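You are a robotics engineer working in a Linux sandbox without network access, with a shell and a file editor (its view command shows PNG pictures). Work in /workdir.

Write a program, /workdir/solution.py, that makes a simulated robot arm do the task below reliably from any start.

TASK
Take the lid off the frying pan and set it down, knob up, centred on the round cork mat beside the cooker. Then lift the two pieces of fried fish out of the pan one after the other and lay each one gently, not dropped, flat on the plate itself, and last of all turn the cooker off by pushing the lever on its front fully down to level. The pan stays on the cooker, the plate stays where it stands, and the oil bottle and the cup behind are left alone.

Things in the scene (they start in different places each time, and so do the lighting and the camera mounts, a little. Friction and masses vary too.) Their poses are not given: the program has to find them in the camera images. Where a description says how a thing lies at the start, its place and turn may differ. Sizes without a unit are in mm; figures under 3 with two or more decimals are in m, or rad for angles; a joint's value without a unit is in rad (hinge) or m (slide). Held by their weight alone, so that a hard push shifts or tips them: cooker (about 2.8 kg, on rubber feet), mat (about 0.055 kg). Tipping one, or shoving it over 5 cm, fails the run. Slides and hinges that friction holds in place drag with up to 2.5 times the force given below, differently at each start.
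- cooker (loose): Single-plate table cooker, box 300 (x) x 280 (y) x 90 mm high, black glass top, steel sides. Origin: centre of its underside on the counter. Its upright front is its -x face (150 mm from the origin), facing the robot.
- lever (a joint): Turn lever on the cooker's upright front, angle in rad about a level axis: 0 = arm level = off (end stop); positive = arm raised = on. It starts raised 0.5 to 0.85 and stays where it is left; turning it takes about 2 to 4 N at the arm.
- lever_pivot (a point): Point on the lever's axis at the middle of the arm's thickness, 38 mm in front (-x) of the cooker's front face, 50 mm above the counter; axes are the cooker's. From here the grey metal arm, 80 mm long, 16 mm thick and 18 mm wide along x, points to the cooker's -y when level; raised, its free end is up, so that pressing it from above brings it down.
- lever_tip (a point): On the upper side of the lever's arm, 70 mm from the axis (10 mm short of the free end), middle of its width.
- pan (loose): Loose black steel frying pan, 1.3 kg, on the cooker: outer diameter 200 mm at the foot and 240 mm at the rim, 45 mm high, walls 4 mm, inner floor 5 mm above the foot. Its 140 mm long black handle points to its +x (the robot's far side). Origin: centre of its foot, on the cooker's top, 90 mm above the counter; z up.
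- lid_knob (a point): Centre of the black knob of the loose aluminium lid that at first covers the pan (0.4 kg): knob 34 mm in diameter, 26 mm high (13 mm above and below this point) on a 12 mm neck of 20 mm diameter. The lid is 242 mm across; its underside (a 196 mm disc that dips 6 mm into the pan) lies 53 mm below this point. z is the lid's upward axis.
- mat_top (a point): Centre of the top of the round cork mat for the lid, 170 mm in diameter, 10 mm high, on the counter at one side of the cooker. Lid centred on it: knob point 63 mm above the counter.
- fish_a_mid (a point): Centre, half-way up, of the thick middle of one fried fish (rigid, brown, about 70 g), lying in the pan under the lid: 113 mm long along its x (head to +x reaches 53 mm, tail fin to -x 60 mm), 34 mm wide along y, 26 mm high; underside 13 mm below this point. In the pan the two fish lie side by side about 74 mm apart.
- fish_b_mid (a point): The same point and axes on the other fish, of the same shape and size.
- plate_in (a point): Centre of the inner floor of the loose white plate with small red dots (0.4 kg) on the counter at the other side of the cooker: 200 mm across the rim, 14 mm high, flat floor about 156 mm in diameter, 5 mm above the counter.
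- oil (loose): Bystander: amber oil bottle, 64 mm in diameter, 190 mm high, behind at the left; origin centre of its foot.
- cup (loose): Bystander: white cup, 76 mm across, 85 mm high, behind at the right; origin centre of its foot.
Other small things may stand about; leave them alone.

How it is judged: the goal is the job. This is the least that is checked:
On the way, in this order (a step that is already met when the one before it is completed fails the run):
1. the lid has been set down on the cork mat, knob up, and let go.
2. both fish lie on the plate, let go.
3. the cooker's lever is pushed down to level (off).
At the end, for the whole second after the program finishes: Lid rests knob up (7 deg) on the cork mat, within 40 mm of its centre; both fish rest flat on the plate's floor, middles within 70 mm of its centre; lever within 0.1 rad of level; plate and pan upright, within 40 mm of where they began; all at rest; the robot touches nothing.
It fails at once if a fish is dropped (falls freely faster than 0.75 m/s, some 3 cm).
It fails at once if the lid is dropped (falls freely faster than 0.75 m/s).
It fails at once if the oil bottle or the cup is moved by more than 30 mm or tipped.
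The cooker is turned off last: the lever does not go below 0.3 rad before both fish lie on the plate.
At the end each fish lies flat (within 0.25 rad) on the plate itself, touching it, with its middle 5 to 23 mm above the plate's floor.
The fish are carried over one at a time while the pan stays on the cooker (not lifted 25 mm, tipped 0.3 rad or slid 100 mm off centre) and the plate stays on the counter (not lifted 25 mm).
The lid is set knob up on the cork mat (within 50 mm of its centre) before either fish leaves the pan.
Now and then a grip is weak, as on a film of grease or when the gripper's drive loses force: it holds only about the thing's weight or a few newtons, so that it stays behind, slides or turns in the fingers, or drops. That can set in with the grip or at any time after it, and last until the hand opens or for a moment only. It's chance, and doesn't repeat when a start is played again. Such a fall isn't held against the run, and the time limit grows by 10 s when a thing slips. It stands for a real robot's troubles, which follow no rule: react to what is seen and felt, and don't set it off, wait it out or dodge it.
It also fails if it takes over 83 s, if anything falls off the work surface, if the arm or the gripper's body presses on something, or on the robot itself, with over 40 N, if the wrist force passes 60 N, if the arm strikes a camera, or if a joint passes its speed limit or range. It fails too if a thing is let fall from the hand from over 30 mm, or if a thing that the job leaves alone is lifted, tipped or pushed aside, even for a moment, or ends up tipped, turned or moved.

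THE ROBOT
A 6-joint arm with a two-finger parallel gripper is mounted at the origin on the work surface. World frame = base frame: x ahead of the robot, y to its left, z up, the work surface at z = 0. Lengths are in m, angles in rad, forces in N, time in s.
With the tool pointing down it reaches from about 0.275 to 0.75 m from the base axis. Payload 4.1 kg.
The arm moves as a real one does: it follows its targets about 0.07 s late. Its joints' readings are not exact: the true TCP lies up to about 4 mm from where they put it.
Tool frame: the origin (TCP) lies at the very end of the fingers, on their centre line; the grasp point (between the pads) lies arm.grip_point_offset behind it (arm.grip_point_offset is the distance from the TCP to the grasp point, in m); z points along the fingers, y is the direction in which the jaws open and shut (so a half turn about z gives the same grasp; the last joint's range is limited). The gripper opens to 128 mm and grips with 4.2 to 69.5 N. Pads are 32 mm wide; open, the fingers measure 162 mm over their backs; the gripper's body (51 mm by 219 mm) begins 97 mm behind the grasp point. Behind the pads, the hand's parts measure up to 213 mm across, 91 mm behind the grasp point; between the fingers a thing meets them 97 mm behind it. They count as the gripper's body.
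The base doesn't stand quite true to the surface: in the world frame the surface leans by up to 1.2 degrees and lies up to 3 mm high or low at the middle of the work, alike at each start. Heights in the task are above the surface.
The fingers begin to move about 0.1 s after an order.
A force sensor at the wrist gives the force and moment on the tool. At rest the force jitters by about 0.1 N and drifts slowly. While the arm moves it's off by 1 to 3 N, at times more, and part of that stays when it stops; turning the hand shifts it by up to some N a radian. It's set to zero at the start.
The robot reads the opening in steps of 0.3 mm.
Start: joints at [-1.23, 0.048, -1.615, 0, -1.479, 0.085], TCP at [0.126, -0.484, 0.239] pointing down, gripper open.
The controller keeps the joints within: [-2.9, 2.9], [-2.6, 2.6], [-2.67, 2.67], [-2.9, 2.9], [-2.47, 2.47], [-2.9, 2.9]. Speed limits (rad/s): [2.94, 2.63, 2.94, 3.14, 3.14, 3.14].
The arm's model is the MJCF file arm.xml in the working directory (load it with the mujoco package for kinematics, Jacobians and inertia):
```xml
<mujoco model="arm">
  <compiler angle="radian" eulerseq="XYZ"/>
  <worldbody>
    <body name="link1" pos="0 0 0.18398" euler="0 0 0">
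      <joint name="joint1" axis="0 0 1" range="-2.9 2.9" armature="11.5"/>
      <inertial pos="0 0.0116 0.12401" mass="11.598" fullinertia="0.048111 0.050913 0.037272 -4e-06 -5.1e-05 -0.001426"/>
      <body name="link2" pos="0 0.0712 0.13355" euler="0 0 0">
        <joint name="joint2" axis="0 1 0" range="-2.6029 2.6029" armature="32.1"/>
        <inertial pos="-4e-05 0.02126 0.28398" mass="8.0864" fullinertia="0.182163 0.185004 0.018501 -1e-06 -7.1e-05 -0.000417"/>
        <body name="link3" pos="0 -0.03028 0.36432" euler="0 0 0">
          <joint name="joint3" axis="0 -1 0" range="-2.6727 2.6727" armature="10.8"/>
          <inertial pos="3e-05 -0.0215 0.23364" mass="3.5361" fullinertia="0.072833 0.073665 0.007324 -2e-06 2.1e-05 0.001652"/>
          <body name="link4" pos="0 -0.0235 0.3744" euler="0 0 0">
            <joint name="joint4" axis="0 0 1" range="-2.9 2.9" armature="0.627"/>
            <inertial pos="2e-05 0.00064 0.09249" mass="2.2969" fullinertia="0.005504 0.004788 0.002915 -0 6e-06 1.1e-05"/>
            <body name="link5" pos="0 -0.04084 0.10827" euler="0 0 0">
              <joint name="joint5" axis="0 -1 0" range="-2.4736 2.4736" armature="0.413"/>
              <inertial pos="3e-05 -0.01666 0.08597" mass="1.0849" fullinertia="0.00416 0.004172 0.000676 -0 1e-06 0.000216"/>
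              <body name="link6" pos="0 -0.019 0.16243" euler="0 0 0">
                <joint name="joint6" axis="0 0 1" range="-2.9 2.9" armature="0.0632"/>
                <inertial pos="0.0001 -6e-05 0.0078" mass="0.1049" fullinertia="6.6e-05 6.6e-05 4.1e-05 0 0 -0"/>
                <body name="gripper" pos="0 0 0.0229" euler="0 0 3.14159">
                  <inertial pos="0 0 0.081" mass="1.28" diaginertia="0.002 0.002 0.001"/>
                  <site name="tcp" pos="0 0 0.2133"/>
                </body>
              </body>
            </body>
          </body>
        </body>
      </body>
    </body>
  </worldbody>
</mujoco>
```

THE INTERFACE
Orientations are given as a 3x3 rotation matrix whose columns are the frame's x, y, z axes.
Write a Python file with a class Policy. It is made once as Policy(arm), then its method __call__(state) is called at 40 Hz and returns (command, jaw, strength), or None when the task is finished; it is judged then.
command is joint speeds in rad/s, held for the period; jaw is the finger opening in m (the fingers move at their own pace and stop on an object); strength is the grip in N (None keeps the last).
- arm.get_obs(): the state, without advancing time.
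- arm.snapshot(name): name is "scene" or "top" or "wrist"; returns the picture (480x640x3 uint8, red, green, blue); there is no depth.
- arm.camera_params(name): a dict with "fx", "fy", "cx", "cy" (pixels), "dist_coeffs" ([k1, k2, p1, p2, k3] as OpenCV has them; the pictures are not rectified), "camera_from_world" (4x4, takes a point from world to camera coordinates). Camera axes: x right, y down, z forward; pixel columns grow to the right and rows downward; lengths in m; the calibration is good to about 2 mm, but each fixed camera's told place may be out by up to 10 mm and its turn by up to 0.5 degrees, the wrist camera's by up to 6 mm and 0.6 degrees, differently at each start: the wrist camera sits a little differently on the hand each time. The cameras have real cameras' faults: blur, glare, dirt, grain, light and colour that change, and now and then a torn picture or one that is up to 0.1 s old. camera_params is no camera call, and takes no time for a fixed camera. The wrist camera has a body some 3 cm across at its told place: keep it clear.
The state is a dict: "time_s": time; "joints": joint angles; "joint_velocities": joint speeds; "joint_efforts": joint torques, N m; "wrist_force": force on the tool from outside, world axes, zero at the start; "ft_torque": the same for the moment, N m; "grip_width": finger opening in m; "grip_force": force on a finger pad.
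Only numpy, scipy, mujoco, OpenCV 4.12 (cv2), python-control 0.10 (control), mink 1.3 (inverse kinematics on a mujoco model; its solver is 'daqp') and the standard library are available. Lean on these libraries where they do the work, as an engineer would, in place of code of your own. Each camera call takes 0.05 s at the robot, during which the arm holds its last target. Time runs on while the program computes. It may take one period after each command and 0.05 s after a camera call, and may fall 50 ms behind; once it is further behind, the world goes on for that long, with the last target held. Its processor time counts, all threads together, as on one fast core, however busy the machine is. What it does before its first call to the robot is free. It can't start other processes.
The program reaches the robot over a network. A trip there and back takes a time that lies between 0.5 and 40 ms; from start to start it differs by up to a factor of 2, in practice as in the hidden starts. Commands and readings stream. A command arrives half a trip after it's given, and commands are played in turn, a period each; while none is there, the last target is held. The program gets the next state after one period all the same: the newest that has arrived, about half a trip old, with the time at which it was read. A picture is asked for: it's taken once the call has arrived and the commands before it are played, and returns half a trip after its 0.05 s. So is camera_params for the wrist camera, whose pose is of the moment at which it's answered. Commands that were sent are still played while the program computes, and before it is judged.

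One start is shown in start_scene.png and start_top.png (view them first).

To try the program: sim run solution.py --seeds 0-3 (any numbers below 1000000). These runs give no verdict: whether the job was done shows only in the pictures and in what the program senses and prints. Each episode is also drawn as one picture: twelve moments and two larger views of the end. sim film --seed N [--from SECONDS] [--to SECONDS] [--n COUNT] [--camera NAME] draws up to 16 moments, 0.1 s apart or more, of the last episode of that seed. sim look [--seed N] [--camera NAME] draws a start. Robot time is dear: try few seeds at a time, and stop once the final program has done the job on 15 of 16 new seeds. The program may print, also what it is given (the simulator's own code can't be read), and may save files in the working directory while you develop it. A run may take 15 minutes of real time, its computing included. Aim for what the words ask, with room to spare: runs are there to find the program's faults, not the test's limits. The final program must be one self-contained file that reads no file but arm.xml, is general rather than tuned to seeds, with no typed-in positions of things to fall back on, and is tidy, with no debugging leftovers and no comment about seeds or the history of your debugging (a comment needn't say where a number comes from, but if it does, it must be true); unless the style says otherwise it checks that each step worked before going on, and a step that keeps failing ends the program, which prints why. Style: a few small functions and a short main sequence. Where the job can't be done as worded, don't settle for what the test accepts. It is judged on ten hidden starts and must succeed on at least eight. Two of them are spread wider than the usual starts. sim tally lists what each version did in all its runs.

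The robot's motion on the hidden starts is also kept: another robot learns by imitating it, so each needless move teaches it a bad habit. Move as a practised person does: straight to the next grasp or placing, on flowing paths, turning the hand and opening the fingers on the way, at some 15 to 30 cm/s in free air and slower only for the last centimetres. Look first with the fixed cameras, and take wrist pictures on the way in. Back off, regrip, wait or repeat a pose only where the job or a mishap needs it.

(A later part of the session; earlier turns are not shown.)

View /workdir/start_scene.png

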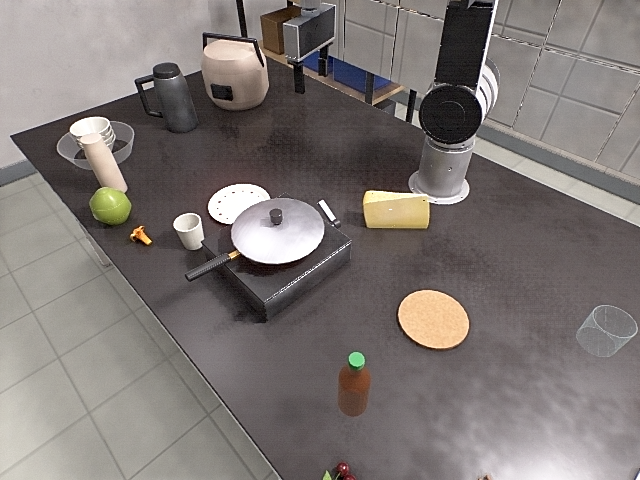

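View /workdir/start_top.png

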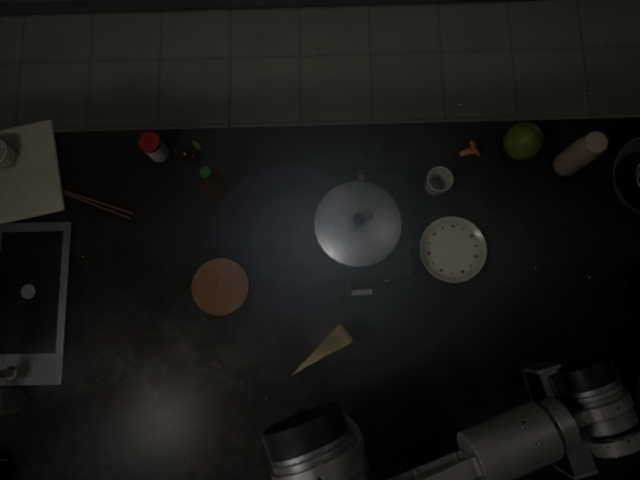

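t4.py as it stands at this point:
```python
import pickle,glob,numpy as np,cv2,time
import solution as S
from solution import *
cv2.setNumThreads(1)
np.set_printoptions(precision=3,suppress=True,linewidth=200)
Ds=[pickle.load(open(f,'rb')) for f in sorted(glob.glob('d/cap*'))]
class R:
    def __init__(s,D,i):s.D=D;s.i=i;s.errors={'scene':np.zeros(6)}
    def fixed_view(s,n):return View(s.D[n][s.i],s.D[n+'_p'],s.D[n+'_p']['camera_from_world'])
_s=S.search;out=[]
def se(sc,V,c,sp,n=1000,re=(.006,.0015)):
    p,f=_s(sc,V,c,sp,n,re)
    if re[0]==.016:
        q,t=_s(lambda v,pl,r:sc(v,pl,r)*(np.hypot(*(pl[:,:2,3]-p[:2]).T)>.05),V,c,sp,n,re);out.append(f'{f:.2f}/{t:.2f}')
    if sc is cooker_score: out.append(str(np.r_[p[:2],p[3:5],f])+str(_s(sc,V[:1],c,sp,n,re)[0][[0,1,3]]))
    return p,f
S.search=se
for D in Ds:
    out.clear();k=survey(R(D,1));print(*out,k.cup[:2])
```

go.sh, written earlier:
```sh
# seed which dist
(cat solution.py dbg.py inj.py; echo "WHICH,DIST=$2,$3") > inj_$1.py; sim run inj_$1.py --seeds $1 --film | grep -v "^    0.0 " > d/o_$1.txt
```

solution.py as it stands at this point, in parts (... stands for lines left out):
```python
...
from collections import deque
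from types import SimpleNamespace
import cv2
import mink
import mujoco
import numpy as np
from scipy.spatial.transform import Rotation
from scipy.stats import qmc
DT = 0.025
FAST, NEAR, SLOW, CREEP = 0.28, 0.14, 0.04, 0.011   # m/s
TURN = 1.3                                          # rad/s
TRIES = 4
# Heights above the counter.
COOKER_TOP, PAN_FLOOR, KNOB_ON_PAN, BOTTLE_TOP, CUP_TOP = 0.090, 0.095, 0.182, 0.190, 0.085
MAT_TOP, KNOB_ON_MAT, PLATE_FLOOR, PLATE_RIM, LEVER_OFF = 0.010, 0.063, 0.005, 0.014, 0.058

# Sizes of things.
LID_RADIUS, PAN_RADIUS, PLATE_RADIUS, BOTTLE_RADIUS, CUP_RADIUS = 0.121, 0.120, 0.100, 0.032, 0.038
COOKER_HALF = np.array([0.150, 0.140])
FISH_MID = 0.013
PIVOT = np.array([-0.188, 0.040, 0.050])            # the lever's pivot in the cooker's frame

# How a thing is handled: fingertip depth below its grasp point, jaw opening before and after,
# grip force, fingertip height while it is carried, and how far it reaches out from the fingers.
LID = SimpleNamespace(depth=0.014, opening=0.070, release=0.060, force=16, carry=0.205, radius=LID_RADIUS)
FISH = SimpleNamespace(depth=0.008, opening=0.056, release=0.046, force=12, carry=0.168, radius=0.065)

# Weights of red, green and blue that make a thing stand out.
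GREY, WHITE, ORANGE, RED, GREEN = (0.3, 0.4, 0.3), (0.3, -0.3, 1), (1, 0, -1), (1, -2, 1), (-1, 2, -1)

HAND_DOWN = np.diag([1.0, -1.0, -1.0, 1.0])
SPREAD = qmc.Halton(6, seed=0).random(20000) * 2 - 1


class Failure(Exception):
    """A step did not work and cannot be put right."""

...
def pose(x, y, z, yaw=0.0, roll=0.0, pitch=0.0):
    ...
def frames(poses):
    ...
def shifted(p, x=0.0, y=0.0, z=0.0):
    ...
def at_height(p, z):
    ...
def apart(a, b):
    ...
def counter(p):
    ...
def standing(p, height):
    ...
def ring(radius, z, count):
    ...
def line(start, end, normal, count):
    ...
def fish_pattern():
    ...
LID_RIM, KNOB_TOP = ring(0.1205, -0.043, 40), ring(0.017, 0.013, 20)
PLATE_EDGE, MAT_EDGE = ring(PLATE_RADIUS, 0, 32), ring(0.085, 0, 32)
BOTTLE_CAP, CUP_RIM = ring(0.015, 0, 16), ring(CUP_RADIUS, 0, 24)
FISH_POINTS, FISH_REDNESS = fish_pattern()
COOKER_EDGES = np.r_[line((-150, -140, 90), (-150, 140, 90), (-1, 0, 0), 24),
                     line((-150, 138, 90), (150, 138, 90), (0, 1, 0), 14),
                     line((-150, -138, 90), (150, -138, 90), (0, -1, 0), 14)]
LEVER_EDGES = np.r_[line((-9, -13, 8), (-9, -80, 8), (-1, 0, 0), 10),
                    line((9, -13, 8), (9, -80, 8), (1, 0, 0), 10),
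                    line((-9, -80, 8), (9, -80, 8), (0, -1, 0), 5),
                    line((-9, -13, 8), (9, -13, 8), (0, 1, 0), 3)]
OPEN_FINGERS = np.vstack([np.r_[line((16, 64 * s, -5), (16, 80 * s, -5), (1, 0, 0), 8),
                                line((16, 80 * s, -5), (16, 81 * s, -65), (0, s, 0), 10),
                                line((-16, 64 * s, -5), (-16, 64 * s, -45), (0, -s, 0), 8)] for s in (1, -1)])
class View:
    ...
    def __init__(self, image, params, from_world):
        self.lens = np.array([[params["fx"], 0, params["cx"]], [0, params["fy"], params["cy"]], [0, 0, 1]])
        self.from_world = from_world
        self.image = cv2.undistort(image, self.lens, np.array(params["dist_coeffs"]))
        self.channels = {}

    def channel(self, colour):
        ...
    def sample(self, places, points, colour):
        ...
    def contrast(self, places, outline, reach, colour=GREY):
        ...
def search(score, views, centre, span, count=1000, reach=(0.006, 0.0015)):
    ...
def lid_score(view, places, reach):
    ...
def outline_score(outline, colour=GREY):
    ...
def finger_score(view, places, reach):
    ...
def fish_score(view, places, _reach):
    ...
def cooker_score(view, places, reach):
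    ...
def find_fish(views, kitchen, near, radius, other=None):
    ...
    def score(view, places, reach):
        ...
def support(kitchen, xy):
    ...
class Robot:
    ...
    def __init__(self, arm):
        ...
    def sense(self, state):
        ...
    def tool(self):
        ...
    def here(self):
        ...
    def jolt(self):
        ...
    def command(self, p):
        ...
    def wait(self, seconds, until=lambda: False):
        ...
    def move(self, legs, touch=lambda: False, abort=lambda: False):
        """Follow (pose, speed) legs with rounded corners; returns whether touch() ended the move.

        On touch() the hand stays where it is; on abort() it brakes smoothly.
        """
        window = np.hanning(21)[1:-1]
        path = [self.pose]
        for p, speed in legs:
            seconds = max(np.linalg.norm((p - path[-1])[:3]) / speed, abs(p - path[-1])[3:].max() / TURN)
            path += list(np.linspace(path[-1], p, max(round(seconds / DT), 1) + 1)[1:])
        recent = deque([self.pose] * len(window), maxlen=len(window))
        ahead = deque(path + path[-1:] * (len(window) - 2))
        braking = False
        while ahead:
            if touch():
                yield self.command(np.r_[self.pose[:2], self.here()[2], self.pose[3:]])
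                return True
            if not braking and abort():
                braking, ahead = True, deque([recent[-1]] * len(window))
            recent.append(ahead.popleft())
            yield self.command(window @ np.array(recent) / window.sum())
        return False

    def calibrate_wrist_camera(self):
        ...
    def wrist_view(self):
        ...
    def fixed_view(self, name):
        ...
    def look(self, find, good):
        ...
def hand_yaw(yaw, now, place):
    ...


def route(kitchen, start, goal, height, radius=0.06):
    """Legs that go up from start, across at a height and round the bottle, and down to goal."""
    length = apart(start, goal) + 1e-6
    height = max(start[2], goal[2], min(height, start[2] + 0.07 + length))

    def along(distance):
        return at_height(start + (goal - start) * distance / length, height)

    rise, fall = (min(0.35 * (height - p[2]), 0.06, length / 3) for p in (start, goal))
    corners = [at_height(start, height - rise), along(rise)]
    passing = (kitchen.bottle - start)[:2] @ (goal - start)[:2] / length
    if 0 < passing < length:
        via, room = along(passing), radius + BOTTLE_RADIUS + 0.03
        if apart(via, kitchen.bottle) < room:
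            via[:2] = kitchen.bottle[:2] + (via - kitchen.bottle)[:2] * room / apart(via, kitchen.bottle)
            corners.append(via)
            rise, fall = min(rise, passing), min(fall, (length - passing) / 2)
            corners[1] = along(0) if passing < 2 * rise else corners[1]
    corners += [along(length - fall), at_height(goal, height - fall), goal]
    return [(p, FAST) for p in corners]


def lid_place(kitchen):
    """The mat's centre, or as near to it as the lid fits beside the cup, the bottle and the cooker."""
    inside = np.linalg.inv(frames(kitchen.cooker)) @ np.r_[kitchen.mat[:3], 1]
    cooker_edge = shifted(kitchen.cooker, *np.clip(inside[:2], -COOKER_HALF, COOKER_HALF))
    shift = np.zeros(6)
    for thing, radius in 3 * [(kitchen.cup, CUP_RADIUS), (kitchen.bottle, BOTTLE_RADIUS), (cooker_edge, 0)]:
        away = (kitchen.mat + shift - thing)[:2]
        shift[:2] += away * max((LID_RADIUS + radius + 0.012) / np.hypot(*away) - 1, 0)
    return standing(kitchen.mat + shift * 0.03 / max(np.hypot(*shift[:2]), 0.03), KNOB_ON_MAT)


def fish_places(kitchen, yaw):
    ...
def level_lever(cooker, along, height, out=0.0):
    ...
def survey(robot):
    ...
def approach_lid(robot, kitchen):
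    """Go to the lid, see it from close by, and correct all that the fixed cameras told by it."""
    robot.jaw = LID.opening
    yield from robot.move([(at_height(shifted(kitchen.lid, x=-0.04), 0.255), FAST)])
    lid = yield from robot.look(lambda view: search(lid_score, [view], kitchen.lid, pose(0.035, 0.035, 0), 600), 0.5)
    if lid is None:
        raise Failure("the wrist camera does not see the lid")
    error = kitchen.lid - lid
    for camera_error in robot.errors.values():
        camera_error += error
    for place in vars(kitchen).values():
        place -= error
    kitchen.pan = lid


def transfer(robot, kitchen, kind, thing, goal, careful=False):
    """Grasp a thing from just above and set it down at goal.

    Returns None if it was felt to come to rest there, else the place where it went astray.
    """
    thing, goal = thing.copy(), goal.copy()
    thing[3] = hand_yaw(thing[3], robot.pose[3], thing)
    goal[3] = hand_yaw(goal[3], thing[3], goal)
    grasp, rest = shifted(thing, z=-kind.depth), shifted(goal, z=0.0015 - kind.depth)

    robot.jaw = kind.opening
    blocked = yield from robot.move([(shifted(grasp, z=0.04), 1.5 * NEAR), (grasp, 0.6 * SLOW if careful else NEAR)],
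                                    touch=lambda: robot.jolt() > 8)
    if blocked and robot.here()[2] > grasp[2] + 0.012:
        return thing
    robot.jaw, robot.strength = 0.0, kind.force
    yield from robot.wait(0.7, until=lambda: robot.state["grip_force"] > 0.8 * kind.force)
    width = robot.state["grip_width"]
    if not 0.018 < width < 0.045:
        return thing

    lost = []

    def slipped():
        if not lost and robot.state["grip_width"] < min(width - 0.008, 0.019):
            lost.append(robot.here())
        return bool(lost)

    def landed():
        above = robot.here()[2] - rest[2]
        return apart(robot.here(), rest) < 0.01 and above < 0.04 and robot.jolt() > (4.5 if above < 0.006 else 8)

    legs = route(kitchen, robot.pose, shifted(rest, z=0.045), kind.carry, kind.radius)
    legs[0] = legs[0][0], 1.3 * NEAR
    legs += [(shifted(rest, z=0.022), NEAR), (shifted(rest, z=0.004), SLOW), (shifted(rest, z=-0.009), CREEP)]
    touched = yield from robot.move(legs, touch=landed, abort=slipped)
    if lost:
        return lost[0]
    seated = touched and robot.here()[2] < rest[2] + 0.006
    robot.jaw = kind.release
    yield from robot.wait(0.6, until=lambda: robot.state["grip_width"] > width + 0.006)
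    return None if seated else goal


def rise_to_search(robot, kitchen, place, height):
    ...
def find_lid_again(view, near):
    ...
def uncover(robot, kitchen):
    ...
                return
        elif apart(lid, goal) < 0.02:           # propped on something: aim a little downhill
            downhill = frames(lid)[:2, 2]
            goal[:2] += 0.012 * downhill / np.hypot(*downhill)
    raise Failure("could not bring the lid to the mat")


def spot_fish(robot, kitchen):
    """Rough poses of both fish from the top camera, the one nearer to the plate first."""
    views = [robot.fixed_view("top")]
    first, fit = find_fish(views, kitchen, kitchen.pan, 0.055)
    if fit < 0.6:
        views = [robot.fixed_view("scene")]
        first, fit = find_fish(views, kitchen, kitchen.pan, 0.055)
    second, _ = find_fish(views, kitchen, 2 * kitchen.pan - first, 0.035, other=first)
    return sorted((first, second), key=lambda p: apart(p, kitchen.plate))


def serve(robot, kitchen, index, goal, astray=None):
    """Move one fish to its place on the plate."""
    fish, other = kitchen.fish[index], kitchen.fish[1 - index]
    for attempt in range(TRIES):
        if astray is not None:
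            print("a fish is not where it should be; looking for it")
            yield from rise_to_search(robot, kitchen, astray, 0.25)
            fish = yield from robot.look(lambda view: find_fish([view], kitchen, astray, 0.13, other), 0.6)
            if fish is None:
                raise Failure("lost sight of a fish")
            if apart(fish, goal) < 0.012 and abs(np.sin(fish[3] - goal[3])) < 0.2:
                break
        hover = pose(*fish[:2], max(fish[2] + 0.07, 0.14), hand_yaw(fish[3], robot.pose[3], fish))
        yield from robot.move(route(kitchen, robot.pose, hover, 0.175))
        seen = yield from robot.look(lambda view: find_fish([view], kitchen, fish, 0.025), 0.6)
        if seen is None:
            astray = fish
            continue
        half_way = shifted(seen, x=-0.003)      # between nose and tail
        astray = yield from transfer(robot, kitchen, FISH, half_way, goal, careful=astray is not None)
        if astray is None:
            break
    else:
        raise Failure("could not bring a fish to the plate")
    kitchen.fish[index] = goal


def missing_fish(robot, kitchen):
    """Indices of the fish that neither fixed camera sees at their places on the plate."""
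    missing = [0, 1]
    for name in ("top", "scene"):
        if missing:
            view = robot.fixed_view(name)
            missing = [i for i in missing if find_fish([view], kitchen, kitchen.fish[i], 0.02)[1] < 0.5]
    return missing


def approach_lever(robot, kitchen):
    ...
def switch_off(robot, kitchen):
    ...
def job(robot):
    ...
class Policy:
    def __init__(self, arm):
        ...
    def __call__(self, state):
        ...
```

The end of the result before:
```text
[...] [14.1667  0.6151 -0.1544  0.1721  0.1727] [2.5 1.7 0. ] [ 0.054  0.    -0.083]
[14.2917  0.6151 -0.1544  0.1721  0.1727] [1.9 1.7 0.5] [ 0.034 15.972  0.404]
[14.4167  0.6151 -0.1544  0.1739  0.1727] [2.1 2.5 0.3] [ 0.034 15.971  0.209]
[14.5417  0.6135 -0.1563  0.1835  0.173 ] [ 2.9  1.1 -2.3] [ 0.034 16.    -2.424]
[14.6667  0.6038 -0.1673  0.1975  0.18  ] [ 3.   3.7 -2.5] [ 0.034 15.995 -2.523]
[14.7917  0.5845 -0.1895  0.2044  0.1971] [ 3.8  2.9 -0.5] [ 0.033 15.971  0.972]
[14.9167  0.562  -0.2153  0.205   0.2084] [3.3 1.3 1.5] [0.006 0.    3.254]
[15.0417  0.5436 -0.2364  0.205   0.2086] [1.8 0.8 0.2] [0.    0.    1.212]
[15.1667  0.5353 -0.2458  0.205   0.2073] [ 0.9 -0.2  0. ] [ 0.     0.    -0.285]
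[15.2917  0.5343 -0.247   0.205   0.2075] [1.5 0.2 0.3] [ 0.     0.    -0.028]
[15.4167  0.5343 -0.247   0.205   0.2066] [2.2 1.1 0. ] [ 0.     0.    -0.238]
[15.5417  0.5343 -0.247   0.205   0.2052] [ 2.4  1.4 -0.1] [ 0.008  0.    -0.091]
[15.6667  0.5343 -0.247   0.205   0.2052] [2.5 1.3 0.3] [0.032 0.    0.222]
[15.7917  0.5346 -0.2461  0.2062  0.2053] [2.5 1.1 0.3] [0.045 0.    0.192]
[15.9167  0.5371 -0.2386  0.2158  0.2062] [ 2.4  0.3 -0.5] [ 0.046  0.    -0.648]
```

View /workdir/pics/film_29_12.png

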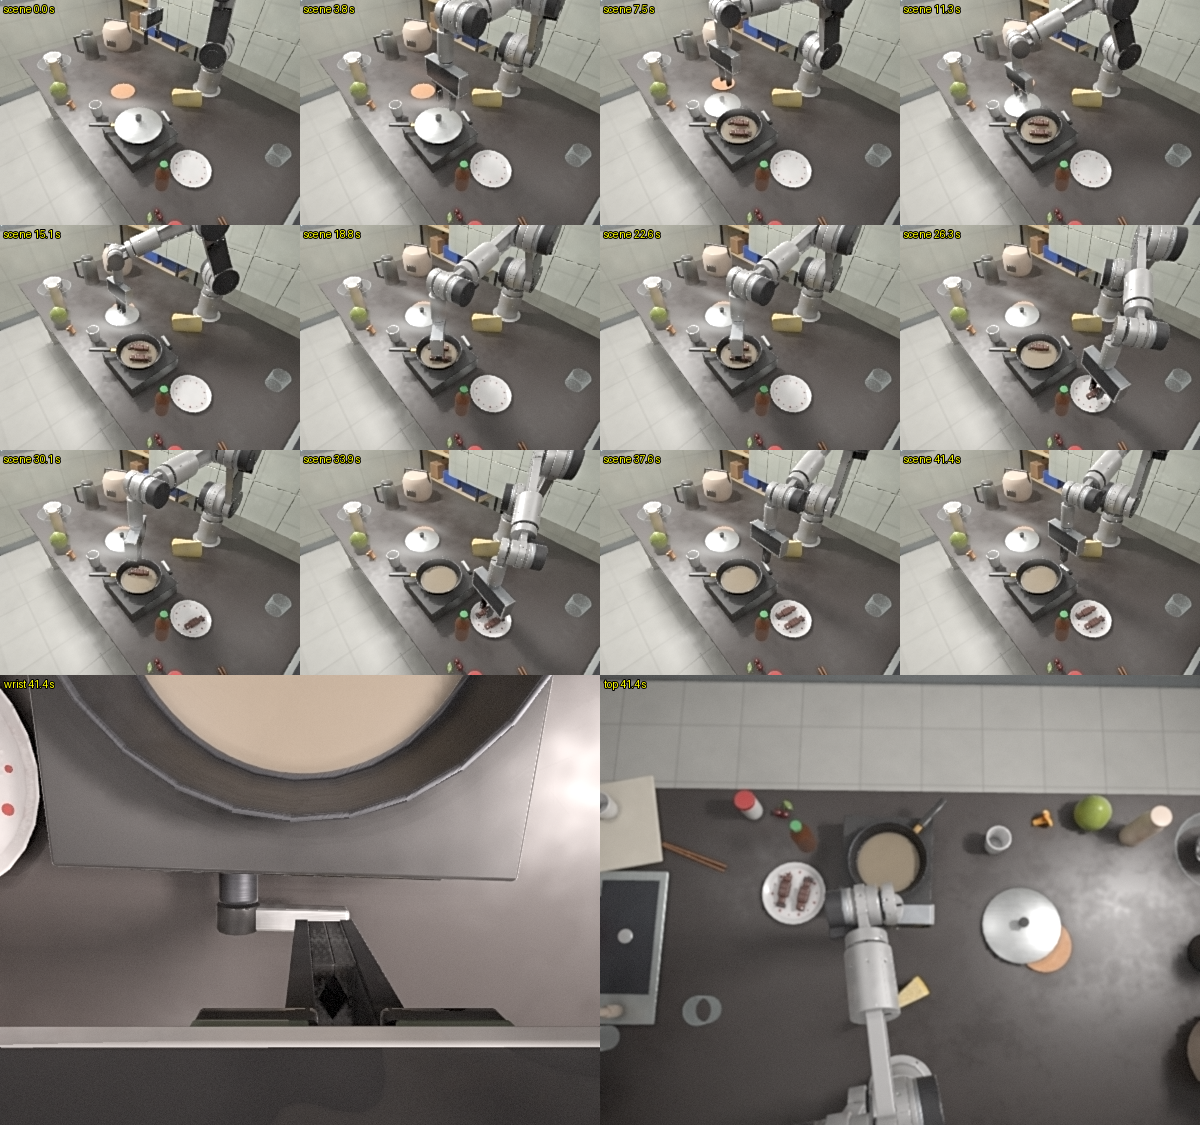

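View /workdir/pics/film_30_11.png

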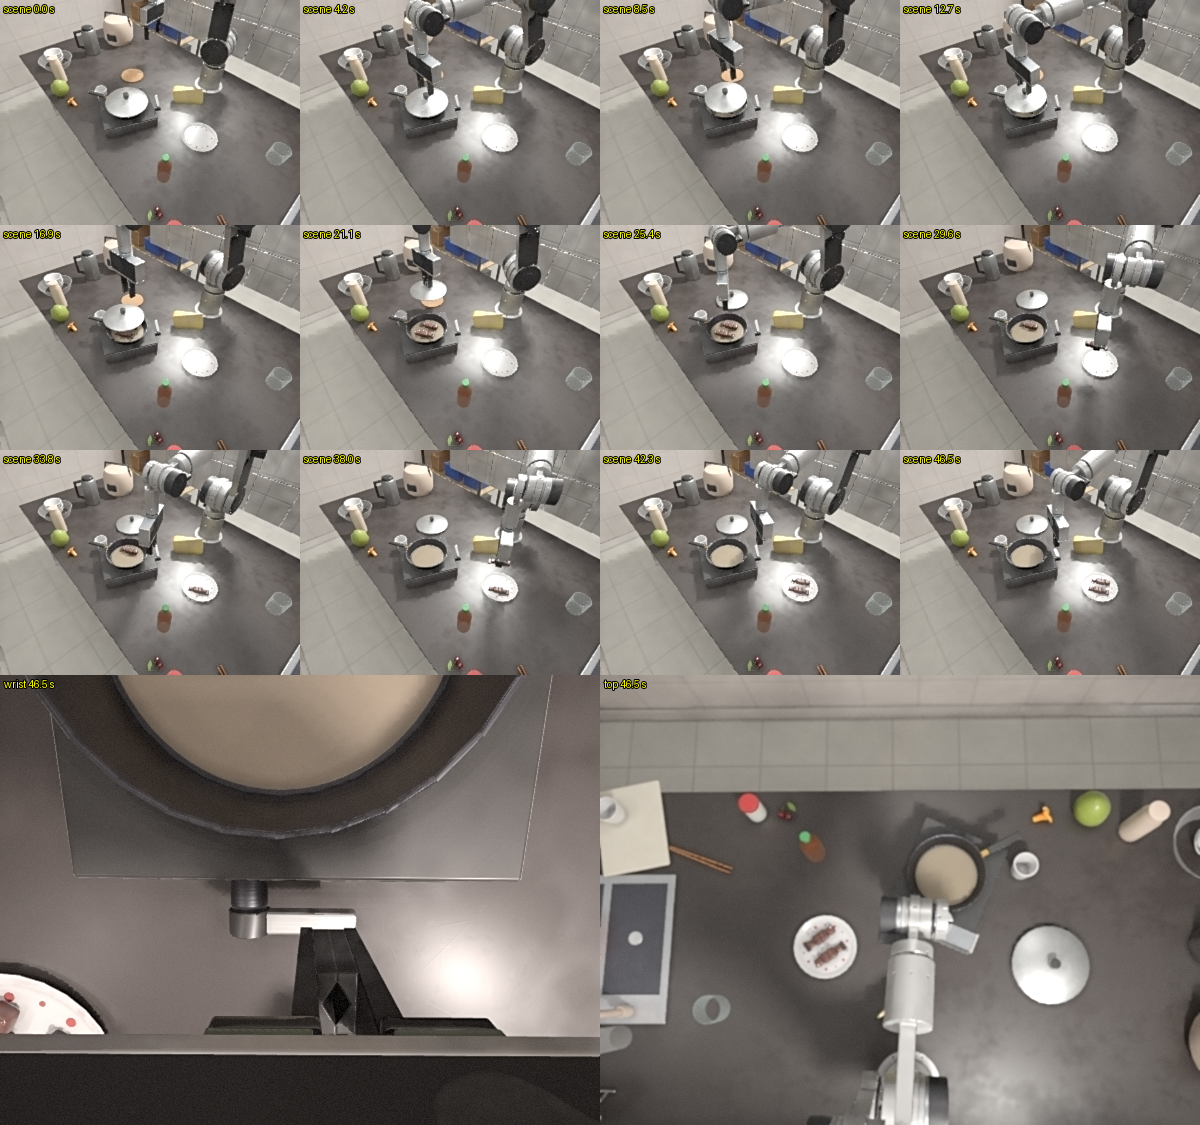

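```bash
cd /workdir; cat > t6.py <<'E'
import pickle,glob,numpy as np,cv2,time
from solution import *
cv2.setNumThreads(1)
np.set_printoptions(precision=4,suppress=True,linewidth=200)
L,P,K=pickle.load(open('d/run1799217098.82.pkl','rb'))
for r in L[(L[:,0]>18.2)&(L[:,0]<18.9)][::3]:print(r[7].round(3),((r[5:7]-r[1:3])*1000).round(1))
L,P,K=pickle.load(open('d/run1799217093.41.pkl','rb'))
for r in L[(L[:,0]>27.2)&(L[:,0]<28.6)][::3]:print(r[7].round(3),((r[5:7]-r[1:3])*1000).round(1))
def again(view,near):
    lid,_=search(lid_score,[view],pose(*near[:2],0.125),pose(0.14,0.14,0.08,0,0.5,0.5),20000,(0.015,0.006))
    for size in (1,.6,.3):
        lid,fit=search(lid_score,[view],lid,size*pose(.012,.012,.04,0,.2,.2),1500,(.006*size,.0015+.002*size**2));print('  ',lid,fit)
    return lid,fit
ims=[]
for f,ts in(('1799217130.91',(7.86,11.3,16.93)),('1799217098.82',(8.47,)),('1799217091.44',(8.56,))):
    L,P,K=pickle.load(open(f'd/run{f}.pkl','rb'))
    for t in ts:
        _,im,p,T=[x for x in P if abs(x[0]-t)<.02][0];v=View(im,p,T);c=np.linalg.inv(T)[:3,3]
        t0=time.time();lid,s=again(v,pose(c[0]-.04,c[1],0));print(time.time()-t0)
        print('mat',search(outline_score(MAT_EDGE,ORANGE),[v],K['mat'],pose(.1,.1,0),2500),K['mat'])
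        im=v.image.copy();q=v.lens@T[:3]@frames(lid)@np.c_[np.r_[LID_RIM,KNOB_TOP][:,:3],np.ones(60)].T
        for u in (q[:2]/q[2]).T:cv2.circle(im,tuple(int(a) for a in u.round()),1,(255,0,0),-1)
        ims.append(im)
ims.append(0*im);cv2.imwrite('pics/r.png',np.vstack([np.hstack(ims[:3]),np.hstack(ims[3:])])[...,::-1])
E
python t6.py
```

View /workdir/pics/r.png

```text
0.181 [-0.2 -1. ]
0.181 [ 0.1 -1. ]
0.181 [ 0.7 -1. ]
0.179 [ 2.1 -0.9]
0.175 [ 4.2 -0.8]
0.166 [ 4.7 -0.6]
0.153 [ 2.8 -0.5]
0.138 [ 0.  -0.6]
0.124 [-1.8 -0.8]
0.114 [-1.8 -0.6]
0.181 [0.5 0.9]
0.181 [0.4 0.9]
0.181 [0.  0.8]
0.181 [-0.5  0.5]
0.177 [-0.1 -0. ]
0.169 [ 0.3 -0.6]
0.156 [ 0.3 -0.9]
0.14 [-0.5 -0.7]
0.126 [-1.3 -0.3]
0.114 [-1.7 -0.1]
0.107 [-1.6 -0.1]
0.103 [-1.  -0.1]
0.102 [-0.1 -0.1]
0.102 [ 0.5 -0.2]
0.103 [ 0.9 -0.2]
0.103 [ 1.1 -0.2]
0.103 [ 1.1 -0.2]
0.103 [ 1.1 -0.2]
0.103 [ 1.1 -0.2]
   [ 0.6166 -0.1524  0.1836  0.     -0.0793  0.0729] 0.8223965
   [ 0.6154 -0.1527  0.1851  0.     -0.0749  0.0491] 0.81285584
   [ 0.6158 -0.1523  0.1854  0.     -0.0807  0.0506] 0.8017895
0.3602585792541504
mat (array([ 0.3568, -0.4528,  0.0148,  0.    ,  0.    ,  0.    ]), np.float32(0.51109254)) [ 0.3591 -0.4479  0.0148  0.      0.      0.    ]
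   [ 0.6168 -0.1519  0.1839  0.     -0.1073  0.0502] 0.9046402
   [ 0.616  -0.1525  0.1852  0.     -0.1006  0.0466] 0.8851916
   [ 0.6158 -0.1529  0.186   0.     -0.0983  0.0484] 0.87344193
0.3548901081085205
mat (array([ 0.3564, -0.4519,  0.0148,  0.    ,  0.    ,  0.    ]), np.float32(0.35567528)) [ 0.3591 -0.4479  0.0148  0.      0.      0.    ]
   [ 0.6001 -0.194   0.188   0.     -0.0072  0.0397] 0.8609226
   [ 0.5998 -0.1953  0.1874  0.     -0.0095  0.0286] 0.83278763
   [ 0.6001 -0.1959  0.1877  0.     -0.0022  0.0257] 0.818574
0.2820289134979248
mat (array([ 0.3586, -0.4523,  0.0148,  0.    ,  0.    ,  0.    ]), np.float32(0.4298423)) [ 0.3591 -0.4479  0.0148  0.      0.      0.    ]
   [ 0.5819 -0.2559  0.0546  0.     -0.0241  0.0351] 0.90016997
   [ 0.5814 -0.2559  0.0569  0.     -0.0216  0.0339] 0.8715544
   [ 0.5815 -0.2557  0.0574  0.     -0.0216  0.0322] 0.84596133
0.28145265579223633
mat (array([ 0.4369, -0.4535,  0.0134,  0.    ,  0.    ,  0.    ]), np.float32(0.723894)) [ 0.4996 -0.3684  0.0134  0.      0.      0.    ]
   [ 0.5403  0.2303  0.0501  0.     -0.003   0.0111] 0.9243444
   [ 0.5407  0.2311  0.0516  0.     -0.0113  0.0108] 0.9100728
   [ 0.5407  0.2312  0.0519  0.     -0.0119  0.0107] 0.8937435
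0.28283119201660156
mat (array([0.4382, 0.4098, 0.0107, 0.    , 0.    , 0.    ]), np.float32(0.90204597)) [0.4766 0.3217 0.0107 0.     0.     0.    ]
```

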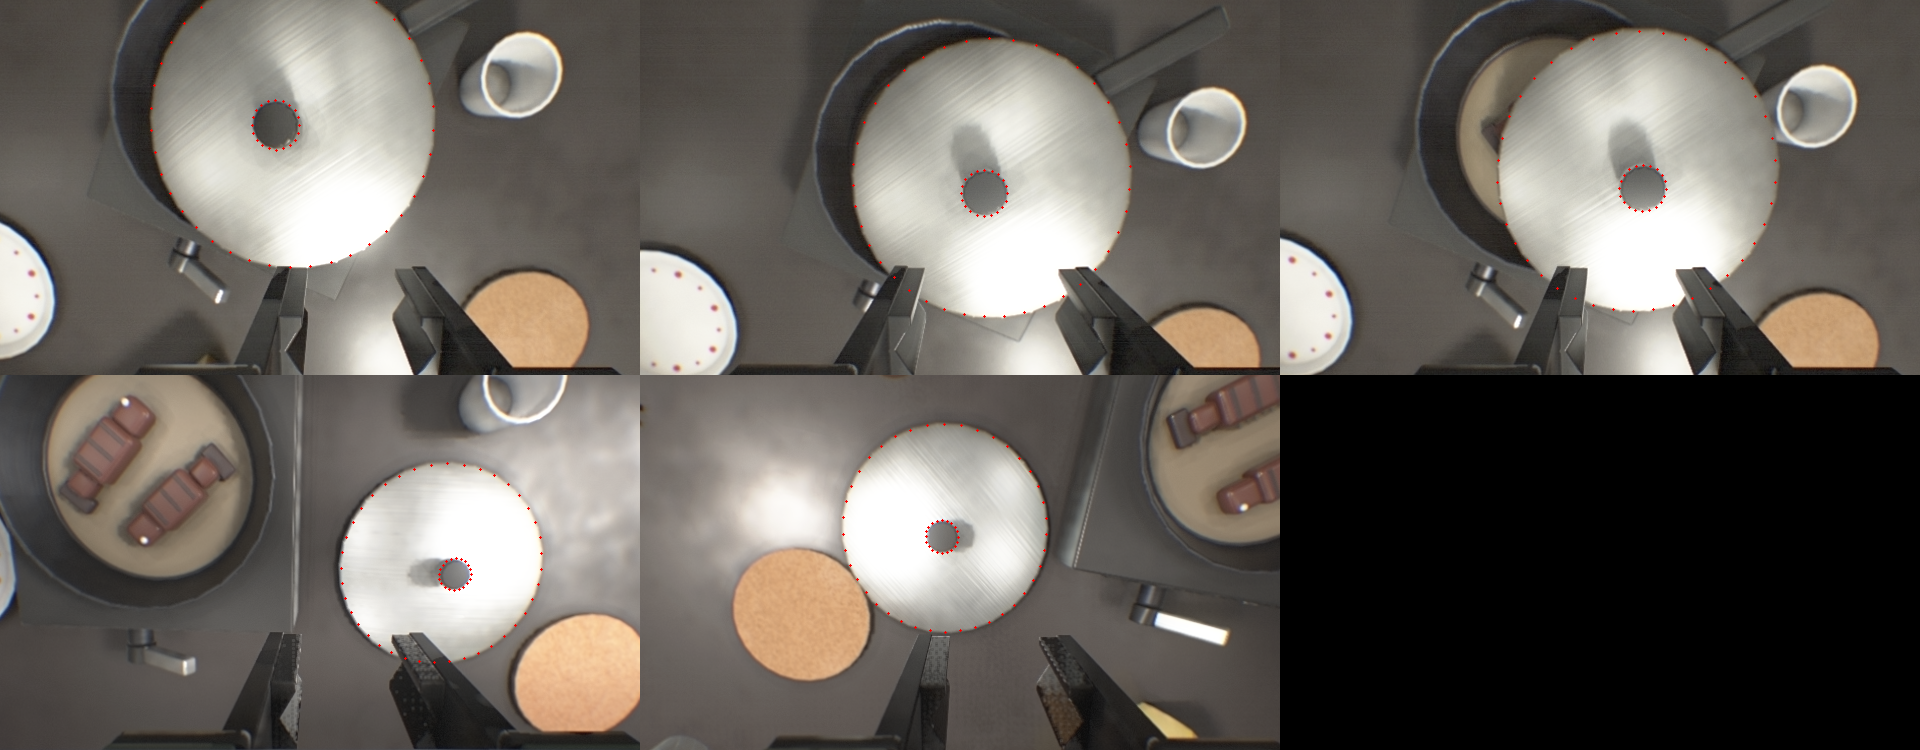

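```bash
cd /workdir; python - <<'E'
s=open('solution.py').read()
def rep(a,b):
    global s
    assert s.count(a)==1,a
    s=s.replace(a,b)
def between(a,b,new):
    global s
    i=s.index(a);j=s.index(b,i);s=s[:i]+new+s[j:]
rep('''self.image = cv2.undistort(image, self.lens, np.array(params["dist_coeffs"]))''','''self.image = cv2.LUT(cv2.undistort(image, self.lens, np.array(params["dist_coeffs"])), LOG_SCALE)''')
rep('''HAND_DOWN =''','''LOG_SCALE = np.float32(180 * np.log(np.arange(256) + 80))   # turns a colour cast into a mere offset
HAND_DOWN =''')
rep("carry=0.205","carry=0.210")
rep("FISH_MID = 0.013","FISH_MID, FISH_WIDTH, FINGER_WIDTH = 0.013, 0.034, 0.017")
between("# How a thing is handled","# Weights of","""# How a thing is handled: fingertip depth below its grasp point, jaw opening to let go, grip force,
# fingertip height while it is carried, and how far it reaches out from the fingers.
LID = SimpleNamespace(depth=0.014, release=0.066, force=16, carry=0.210, radius=LID_RADIUS)
FISH = SimpleNamespace(depth=0.008, release=0.046, force=12, carry=0.168, radius=0.065)

""")
between("    def along(distance):","def lid_place",'''    rise, fall = (min(0.35 * (height - p[2]), 0.06, length / 3) for p in (start, goal))
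    passing = (kitchen.bottle - start)[:2] @ (goal - start)[:2] / length
    room = radius + BOTTLE_RADIUS + 0.03
    across = []
    for distance in (rise, np.clip(passing, rise, length - fall), length - fall):
        p = at_height(start + (goal - start) * distance / length, height)
        p[:2] += (p - kitchen.bottle)[:2] * max(room / apart(p, kitchen.bottle) - 1, 0)
        across.append(p)
    return [(p, FAST) for p in (at_height(start, height - rise), *across, at_height(goal, height - fall), goal)]


''')
rep('''    height = max(start[2], goal[2], min(height, start[2] + 0.07 + length))

''','''    height = max(start[2], goal[2], min(height, start[2] + 0.07 + length))
''')
rep('''path += list(np.linspace(path[-1], p, max(round(seconds / DT), 1) + 1)[1:])''','''if seconds > 0:
                path += list(np.linspace(path[-1], p, max(round(seconds / DT), 1) + 1)[1:])''')
rep("robot.jaw = LID.opening","robot.jaw = LID.release")
between("def transfer(","def spot_fish",'''def grip(robot, kind, grasp, opening, careful):
    """Go down to a grasp from just above it and close; returns whether a thing is between the pads."""
    robot.jaw = opening
    legs = [(shifted(grasp, z=0.04), 1.5 * NEAR), (grasp, 0.6 * SLOW if careful else 0.7 * NEAR)]
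    blocked = yield from robot.move(legs, touch=lambda: robot.jolt() > 8)
    if blocked and robot.here()[2] > grasp[2] + 0.006:
        return False
    robot.jaw, robot.strength = 0.0, kind.force
    yield from robot.wait(0.7, until=lambda: robot.state["grip_force"] > 0.8 * kind.force)
    return 0.02 < robot.state["grip_width"] < 0.045


def transfer(robot, kitchen, kind, thing, goal, opening, careful):
    """Take a thing that lies below the hand and set it down at goal.

    Returns None if it was felt to come to rest there, else the place where it went astray.
    """
    grasp, rest = shifted(thing, z=-kind.depth), shifted(goal, z=0.0015 - kind.depth)
    grasp[3] = hand_yaw(grasp[3], robot.pose[3], grasp)
    rest[3] = hand_yaw(rest[3], grasp[3], rest)
    if not (yield from grip(robot, kind, grasp, opening, careful)):
        return thing
    lost = []

    def slipped():
        if not lost and robot.state["grip_width"] < 0.019:
            lost.append(robot.here())
        return bool(lost)

    def landed():
        above = robot.here()[2] - rest[2]
        return apart(robot.here(), rest) < 0.01 and above < 0.04 and robot.jolt() > (4.5 if above < 0.006 else 8)

    lifted = at_height(robot.pose, robot.pose[2] + 0.038)
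    legs = [(lifted, 0.8 * NEAR), *route(kitchen, lifted, shifted(rest, z=0.045), kind.carry, kind.radius),
            (shifted(rest, z=0.022), NEAR), (shifted(rest, z=0.004), SLOW), (shifted(rest, z=-0.009), CREEP)]
    touched = yield from robot.move(legs, touch=landed, abort=slipped)
    if lost:
        return lost[0]
    seated = touched and robot.here()[2] < rest[2] + 0.006
    robot.jaw = kind.release
    yield from robot.wait(0.6, until=lambda: robot.state["grip_width"] > 0.040)
    return None if seated else goal


def rise_to_search(robot, place, height):
    """After a mishap: let go, bring the wrist camera over a place and let things come to rest."""
    robot.jaw = max(robot.jaw, robot.state["grip_width"] + 0.005, FISH.release)
    over = shifted(pose(*place[:2], height, np.clip(robot.pose[3], -0.5, 0.5)), x=-0.04)
    over[:2] *= min(1, 0.67 / np.hypot(*over[:2]))
    clear = at_height(robot.pose, np.clip(0.2, robot.pose[2] + 0.02, robot.pose[2] + 0.12))
    yield from robot.move([(clear, FAST), (over, FAST)])
    yield from robot.wait(0.1)


def find_fallen_lid(view, near):
    """The pose of a lid that may lie at any height and tilt, and its score."""
    span = pose(0.15, 0.15, 0.08, 0, 0.5, 0.5)
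    lid, fit = search(lid_score, [view], pose(*near[:2], 0.125), span, len(SPREAD), (0.015, 0.006))
    for size, reach in (1.0, (0.006, 0.0035)), (0.6, (0.004, 0.002)), (0.3, (0.002, 0.0015)):
        lid, fit = search(lid_score, [view], lid, size * pose(0.012, 0.012, 0.04, 0, 0.2, 0.2), 1500, reach)
    return lid, fit


def follow_mat(robot, kitchen):
    """Note where the mat is now; a falling lid can shove it."""
    views = robot.wrist_view(), robot.fixed_view("top"), robot.fixed_view("scene")
    seen = [search(outline_score(MAT_EDGE, ORANGE), [view], kitchen.mat, pose(0.14, 0.14, 0), 3000) for view in views]
    mat, fit = max(seen, key=lambda result: result[1])
    if fit > 0.4 and apart(mat, kitchen.mat) > 0.015:
        kitchen.mat = standing(mat, MAT_TOP)


def uncover(robot, kitchen):
    """Move the lid from the pan to the mat."""
    lid, goal, aside = kitchen.pan, lid_place(kitchen), np.zeros(6)
    for _ in range(TRIES):
        astray = yield from transfer(robot, kitchen, LID, lid, goal, LID.release, careful=lid is not kitchen.pan)
        if astray is None:
            return
        print("the lid did not arrive as expected; looking for it")
        yield from rise_to_search(robot, astray, 0.29)
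        lid = yield from robot.look(lambda view: find_fallen_lid(view, astray), 0.55)
        if lid is None:
            raise Failure("lost sight of the lid")
        follow_mat(robot, kitchen)
        downhill = frames(lid)[:2, 2]
        level = np.hypot(*downhill) < 0.07
        if not level and apart(lid, goal) < 0.02:       # propped on something
            aside[:2] += 0.012 * downhill / np.hypot(*downhill)
        goal = lid_place(kitchen) + aside
        if level and apart(lid, goal) < 0.012:
            return
        if level:
            lid = at_height(lid, lid[2])
    raise Failure("could not bring the lid to the mat")


''')
between("def serve(","def missing_fish",'''def lies_at(fish, place, sideways):
    """Whether a fish lies along a place, and no more than a distance to its side."""
    x, y = (np.linalg.inv(frames(place)) @ frames(fish))[:2, 3]
    return abs(x) < 0.018 and abs(y) < sideways and abs(np.sin(fish[3] - place[3])) < 0.2


def serve(robot, kitchen, index, goal, astray=None):
    """Move one fish to its place on the plate; if it has gone astray, look for it first."""
    fish, other = kitchen.fish[index], kitchen.fish[1 - index]
    for _ in range(TRIES):
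        if astray is not None:
            print("a fish is not where it should be; looking for it")
            yield from rise_to_search(robot, astray, 0.25)
            fish = yield from robot.look(lambda view: find_fish([view], kitchen, astray, 0.15, other), 0.6)
            if fish is None:
                raise Failure("lost sight of a fish")
            if lies_at(fish, goal, 0.014 if apart(other, kitchen.plate) < PLATE_RADIUS else 0.006):
                break
        hover = pose(*fish[:2], max(fish[2] + 0.07, 0.14), hand_yaw(fish[3], robot.pose[3], fish))
        yield from robot.move(route(kitchen, robot.pose, hover, 0.175))
        seen = yield from robot.look(lambda view: find_fish([view], kitchen, fish, 0.025), 0.6)
        if seen is None:
            astray = fish
            continue
        # One finger goes down the middle of the gap between the fish.
        opening = np.clip(apart(fish, other) - FINGER_WIDTH - 0.003, FISH_WIDTH + 0.010, FISH_WIDTH + 0.022)
        half_way = shifted(seen, x=-0.003)      # between nose and tail
        astray = yield from transfer(robot, kitchen, FISH, half_way, goal, opening, careful=astray is not None)
        if astray is None:
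            break
    else:
        raise Failure("could not bring a fish to the plate")
    kitchen.fish[index] = goal


''')
open('solution.py','w').write(s)
E
python t4.py; bash go.sh 15 2 0.08 & bash go.sh 16 3 0.16 & bash go.sh 17 3 0.36 & bash go.sh 18 1 0.25 & wait; cat d/o_1[5-8].txt
```

```text
0.75/0.24 0.92/0.45 0.91/0.44 0.96/0.50 0.91/0.64 [ 0.676  0.124  0.142 -0.714  0.676][0.68  0.126 0.131] [ 0.68   0.126  0.131 -0.58   0.673][0.68  0.126 0.131] [ 0.718 -0.281]
0.86/0.29 0.90/0.44 0.82/0.34 0.94/0.57 0.83/0.39 [ 0.669 -0.066 -0.122 -0.674  0.662][ 0.671 -0.069 -0.152] [ 0.671 -0.069 -0.153 -0.507  0.703][ 0.671 -0.069 -0.153] [ 0.73  -0.321]
0.89/0.31 0.96/0.43 0.87/0.40 0.92/0.46 0.90/0.55 [ 0.621 -0.032 -0.053 -0.513  0.732][ 0.62  -0.033 -0.058] [ 0.621 -0.033 -0.063 -0.404  0.761][ 0.621 -0.033 -0.063] [ 0.715 -0.312]
0.84/0.32 0.94/0.31 0.85/0.43 0.94/0.57 0.83/0.40 [ 0.645  0.025 -0.058 -0.734  0.755][ 0.646  0.027 -0.064] [ 0.646  0.027 -0.067 -0.665  0.756][ 0.646  0.027 -0.067] [ 0.763 -0.293]
0.83/0.31 0.70/0.39 0.92/0.32 0.96/0.51 0.89/0.24 [ 0.618 -0.024 -0.151 -0.802  0.632][ 0.619 -0.032 -0.261] [ 0.619 -0.032 -0.253 -0.618  0.665][ 0.619 -0.032 -0.253] [ 0.738 -0.305]
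0.82/0.26 0.90/0.41 0.77/0.34 0.93/0.54 0.80/0.32 [ 0.635  0.101  0.001 -0.592  0.622][ 0.639  0.101 -0.014] [ 0.638  0.102 -0.017 -0.454  0.664][ 0.638  0.102 -0.017] [ 0.72  -0.323]
0.86/0.26 0.82/0.35 0.81/0.31 0.91/0.48 0.88/0.32 [ 0.647 -0.131 -0.093 -0.578  0.638][ 0.645 -0.149 -0.155] [ 0.645 -0.145 -0.144 -0.642  0.622][ 0.645 -0.145 -0.144] [ 0.744 -0.388]
0.89/0.22 0.95/0.42 0.89/0.30 0.96/0.56 0.91/0.27 [ 0.657 -0.031 -0.164 -0.849  0.741][ 0.657 -0.031 -0.168] [ 0.658 -0.031 -0.167 -0.643  0.806][ 0.658 -0.031 -0.167] [ 0.717 -0.379]
0.71/0.28 0.89/0.37 0.91/0.41 0.96/0.56 0.89/0.27 [ 0.685 -0.    -0.007 -0.522  0.622][ 0.685  0.    -0.007] [ 0.686  0.001 -0.018 -0.319  0.714][ 0.686  0.001 -0.018] [ 0.736 -0.357]
0.87/0.24 0.95/0.38 0.87/0.32 0.96/0.58 0.89/0.49 [ 0.671 -0.057 -0.085 -0.603  0.717][ 0.67  -0.057 -0.087] [ 0.67  -0.056 -0.093 -0.464  0.73 ][ 0.67  -0.056 -0.093] [ 0.73  -0.282]
0.78/0.29 0.92/0.29 0.32/0.32 0.89/0.69 0.79/0.40 0.52/0.30 [ 0.659  0.022  0.224 -0.51   0.601][0.662 0.016 0.196] [ 0.662  0.018  0.195 -0.358  0.647][0.662 0.018 0.195] [ 0.727 -0.342]
0.80/0.32 0.78/0.40 0.79/0.27 0.91/0.47 0.89/0.41 [ 0.619 -0.133 -0.39  -0.632  0.597][ 0.62  -0.132 -0.407] [ 0.62  -0.132 -0.405 -0.507  0.544][ 0.62  -0.132 -0.405] [ 0.655 -0.369]
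seed 15: ran (2.5 s, 0.34 s of it while the program computed)
  peaks (forces smoothed over 0.04 s; joint_speed as a share of its limit): {'wrist_N': 0.05, 'joint_speed': 0.0}
  printed:
    giving up: cannot see the cup
    d/run1799217368.32.pkl
1 run
seed 16: ran (39.19 s, 0.68 s of it while the program computed)
  peaks (forces smoothed over 0.04 s; joint_speed as a share of its limit): {'wrist_N': 19.84, 'joint_speed': 0.34}
  printed:
    3.21 lid_sc [ 0.62  -0.119  0.184  0.   ] 0.82
    lid nudge 0.0 mat [0.4971 0.2754] plate [ 0.3697 -0.4648] ck [ 0.6163 -0.1107  0.0017 -0.0551]
    8.38 touch dz -0.2 w 0.0336
    8.58 score [ 0.644 -0.149  0.     0.504] 0.88
    8.58 score [ 0.593 -0.092  0.     0.751] 0.87
    11.38 score [ 0.644 -0.149  0.    -2.623] 0.91
    16.51 touch dz -0.7 w 0.0343
    19.47 score [ 0.593 -0.093  0.     0.802] 0.9
    22.14 INJECT [ 0.4964 -0.2315  0.1705  0.6606  0.      0.    ]
    a fish is not where it should be; looking for it
    24.19 score [ 0.425 -0.288  0.     1.357] 0.85
    26.15 score [ 0.428 -0.292  0.     1.361] 0.79
    32.02 touch dz 1.0 w 0.026
    34.42 score [ 0.383 -0.495  0.    -2.637] 0.65
    34.42 score [ 0.357 -0.439  0.     0.472] 0.59
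    34.71 cooker [ 0.614 -0.112  0.002 -0.055 -0.473  0.   ] 0.67
    36.93 touch dz -0.4 w 0.0003
    d/run1799217456.52.pkl
seed 16 drawn, picture: /workdir/pics/film_35_16.png
1 run
seed 17: ran (40.94 s, 0.54 s of it while the program computed)
  peaks (forces smoothed over 0.04 s; joint_speed as a share of its limit): {'wrist_N': 21.59, 'joint_speed': 0.29}
  printed:
    3.38 lid_sc [ 0.661 -0.128  0.183  0.   ] 0.72
    lid nudge 0.0 mat [ 0.5326 -0.4647] plate [0.33   0.3372] ck [ 0.6643 -0.1254  0.0014 -0.0184]
    8.43 touch dz -0.5 w 0.0336
    8.65 score [ 0.645 -0.09   0.    -0.032] 0.91
    8.65 score [ 0.67  -0.163  0.    -3.112] 0.9
    11.22 score [ 0.646 -0.089  0.    -0.014] 0.9
    16.77 touch dz -0.5 w 0.0339
    20.41 score [ 0.671 -0.161  0.    -3.111] 0.91
    23.83 INJECT [ 0.458   0.1318  0.1708 -0.0128  0.      0.    ]
    a fish is not where it should be; looking for it
    26.06 score [0.402 0.21  0.    3.147] 0.89
    27.57 score [0.401 0.212 0.    3.137] 0.87
    33.42 touch dz -0.9 w 0.0343
    36.08 score [ 0.337  0.37   0.    -0.015] 0.86
    36.08 score [ 0.328  0.305  0.    -3.196] 0.86
    36.39 cooker [ 0.66  -0.129  0.001 -0.032 -0.672  0.   ] 0.66
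    38.64 touch dz -0.5 w 0.0003
    d/run1799217450.61.pkl
seed 17 drawn, picture: /workdir/pics/film_33_17.png
1 run
seed 18: ran (41.48 s, 0.47 s of it while the program computed)
  peaks (forces smoothed over 0.04 s; joint_speed as a share of its limit): {'wrist_N': 18.64, 'joint_speed': 0.24}
  printed:
    3.73 lid_sc [0.643 0.073 0.183 0.   ] 0.75
    lid nudge 0.0 mat [0.3867 0.4062] plate [ 0.45   -0.4633] ck [0.6333 0.0663 0.0006 0.044 ]
    6.83 INJECT [0.4871 0.2742 0.2116 0.     0.     0.    ]
    the lid did not arrive as expected; looking for it
    9.01 lid_sc [ 0.491  0.329  0.045  0.    -0.044  0.209] 0.82
    9.01 lid_sc [0.49  0.328 0.045 0.    0.001 0.15 ] 0.77
    9.01 lid_sc [0.49  0.327 0.057 0.    0.029 0.071] 0.74
    9.01 lid_sc [0.49  0.327 0.058 0.    0.033 0.071] 0.71
    lid nudge 0.0 mat [0.3867 0.4062] plate [ 0.45   -0.4633] ck [0.6333 0.0663 0.0006 0.044 ]
    16.09 touch dz -2.9 w 0.0336
    16.29 score [0.656 0.04  0.    0.196] 0.9
    16.29 score [ 0.643  0.113  0.    -0.035] 0.9
    19.19 score [ 0.658  0.041  0.    -2.915] 0.89
    24.64 touch dz 1.7 w 0.0339
    28.24 score [ 0.643  0.114  0.    -0.018] 0.78
    33.89 touch dz -1.1 w 0.0339
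    36.74 score [ 0.454 -0.494  0.    -2.937] 0.91
    36.74 score [ 0.447 -0.431  0.     0.166] 0.9
    37.01 cooker [ 0.633  0.067  0.001  0.04  -0.551  0.   ] 0.58
    39.23 touch dz -0.5 w 0.0003
    d/run1799217455.77.pkl
seed 18 drawn, picture: /workdir/pics/film_32_18.png
1 run
```

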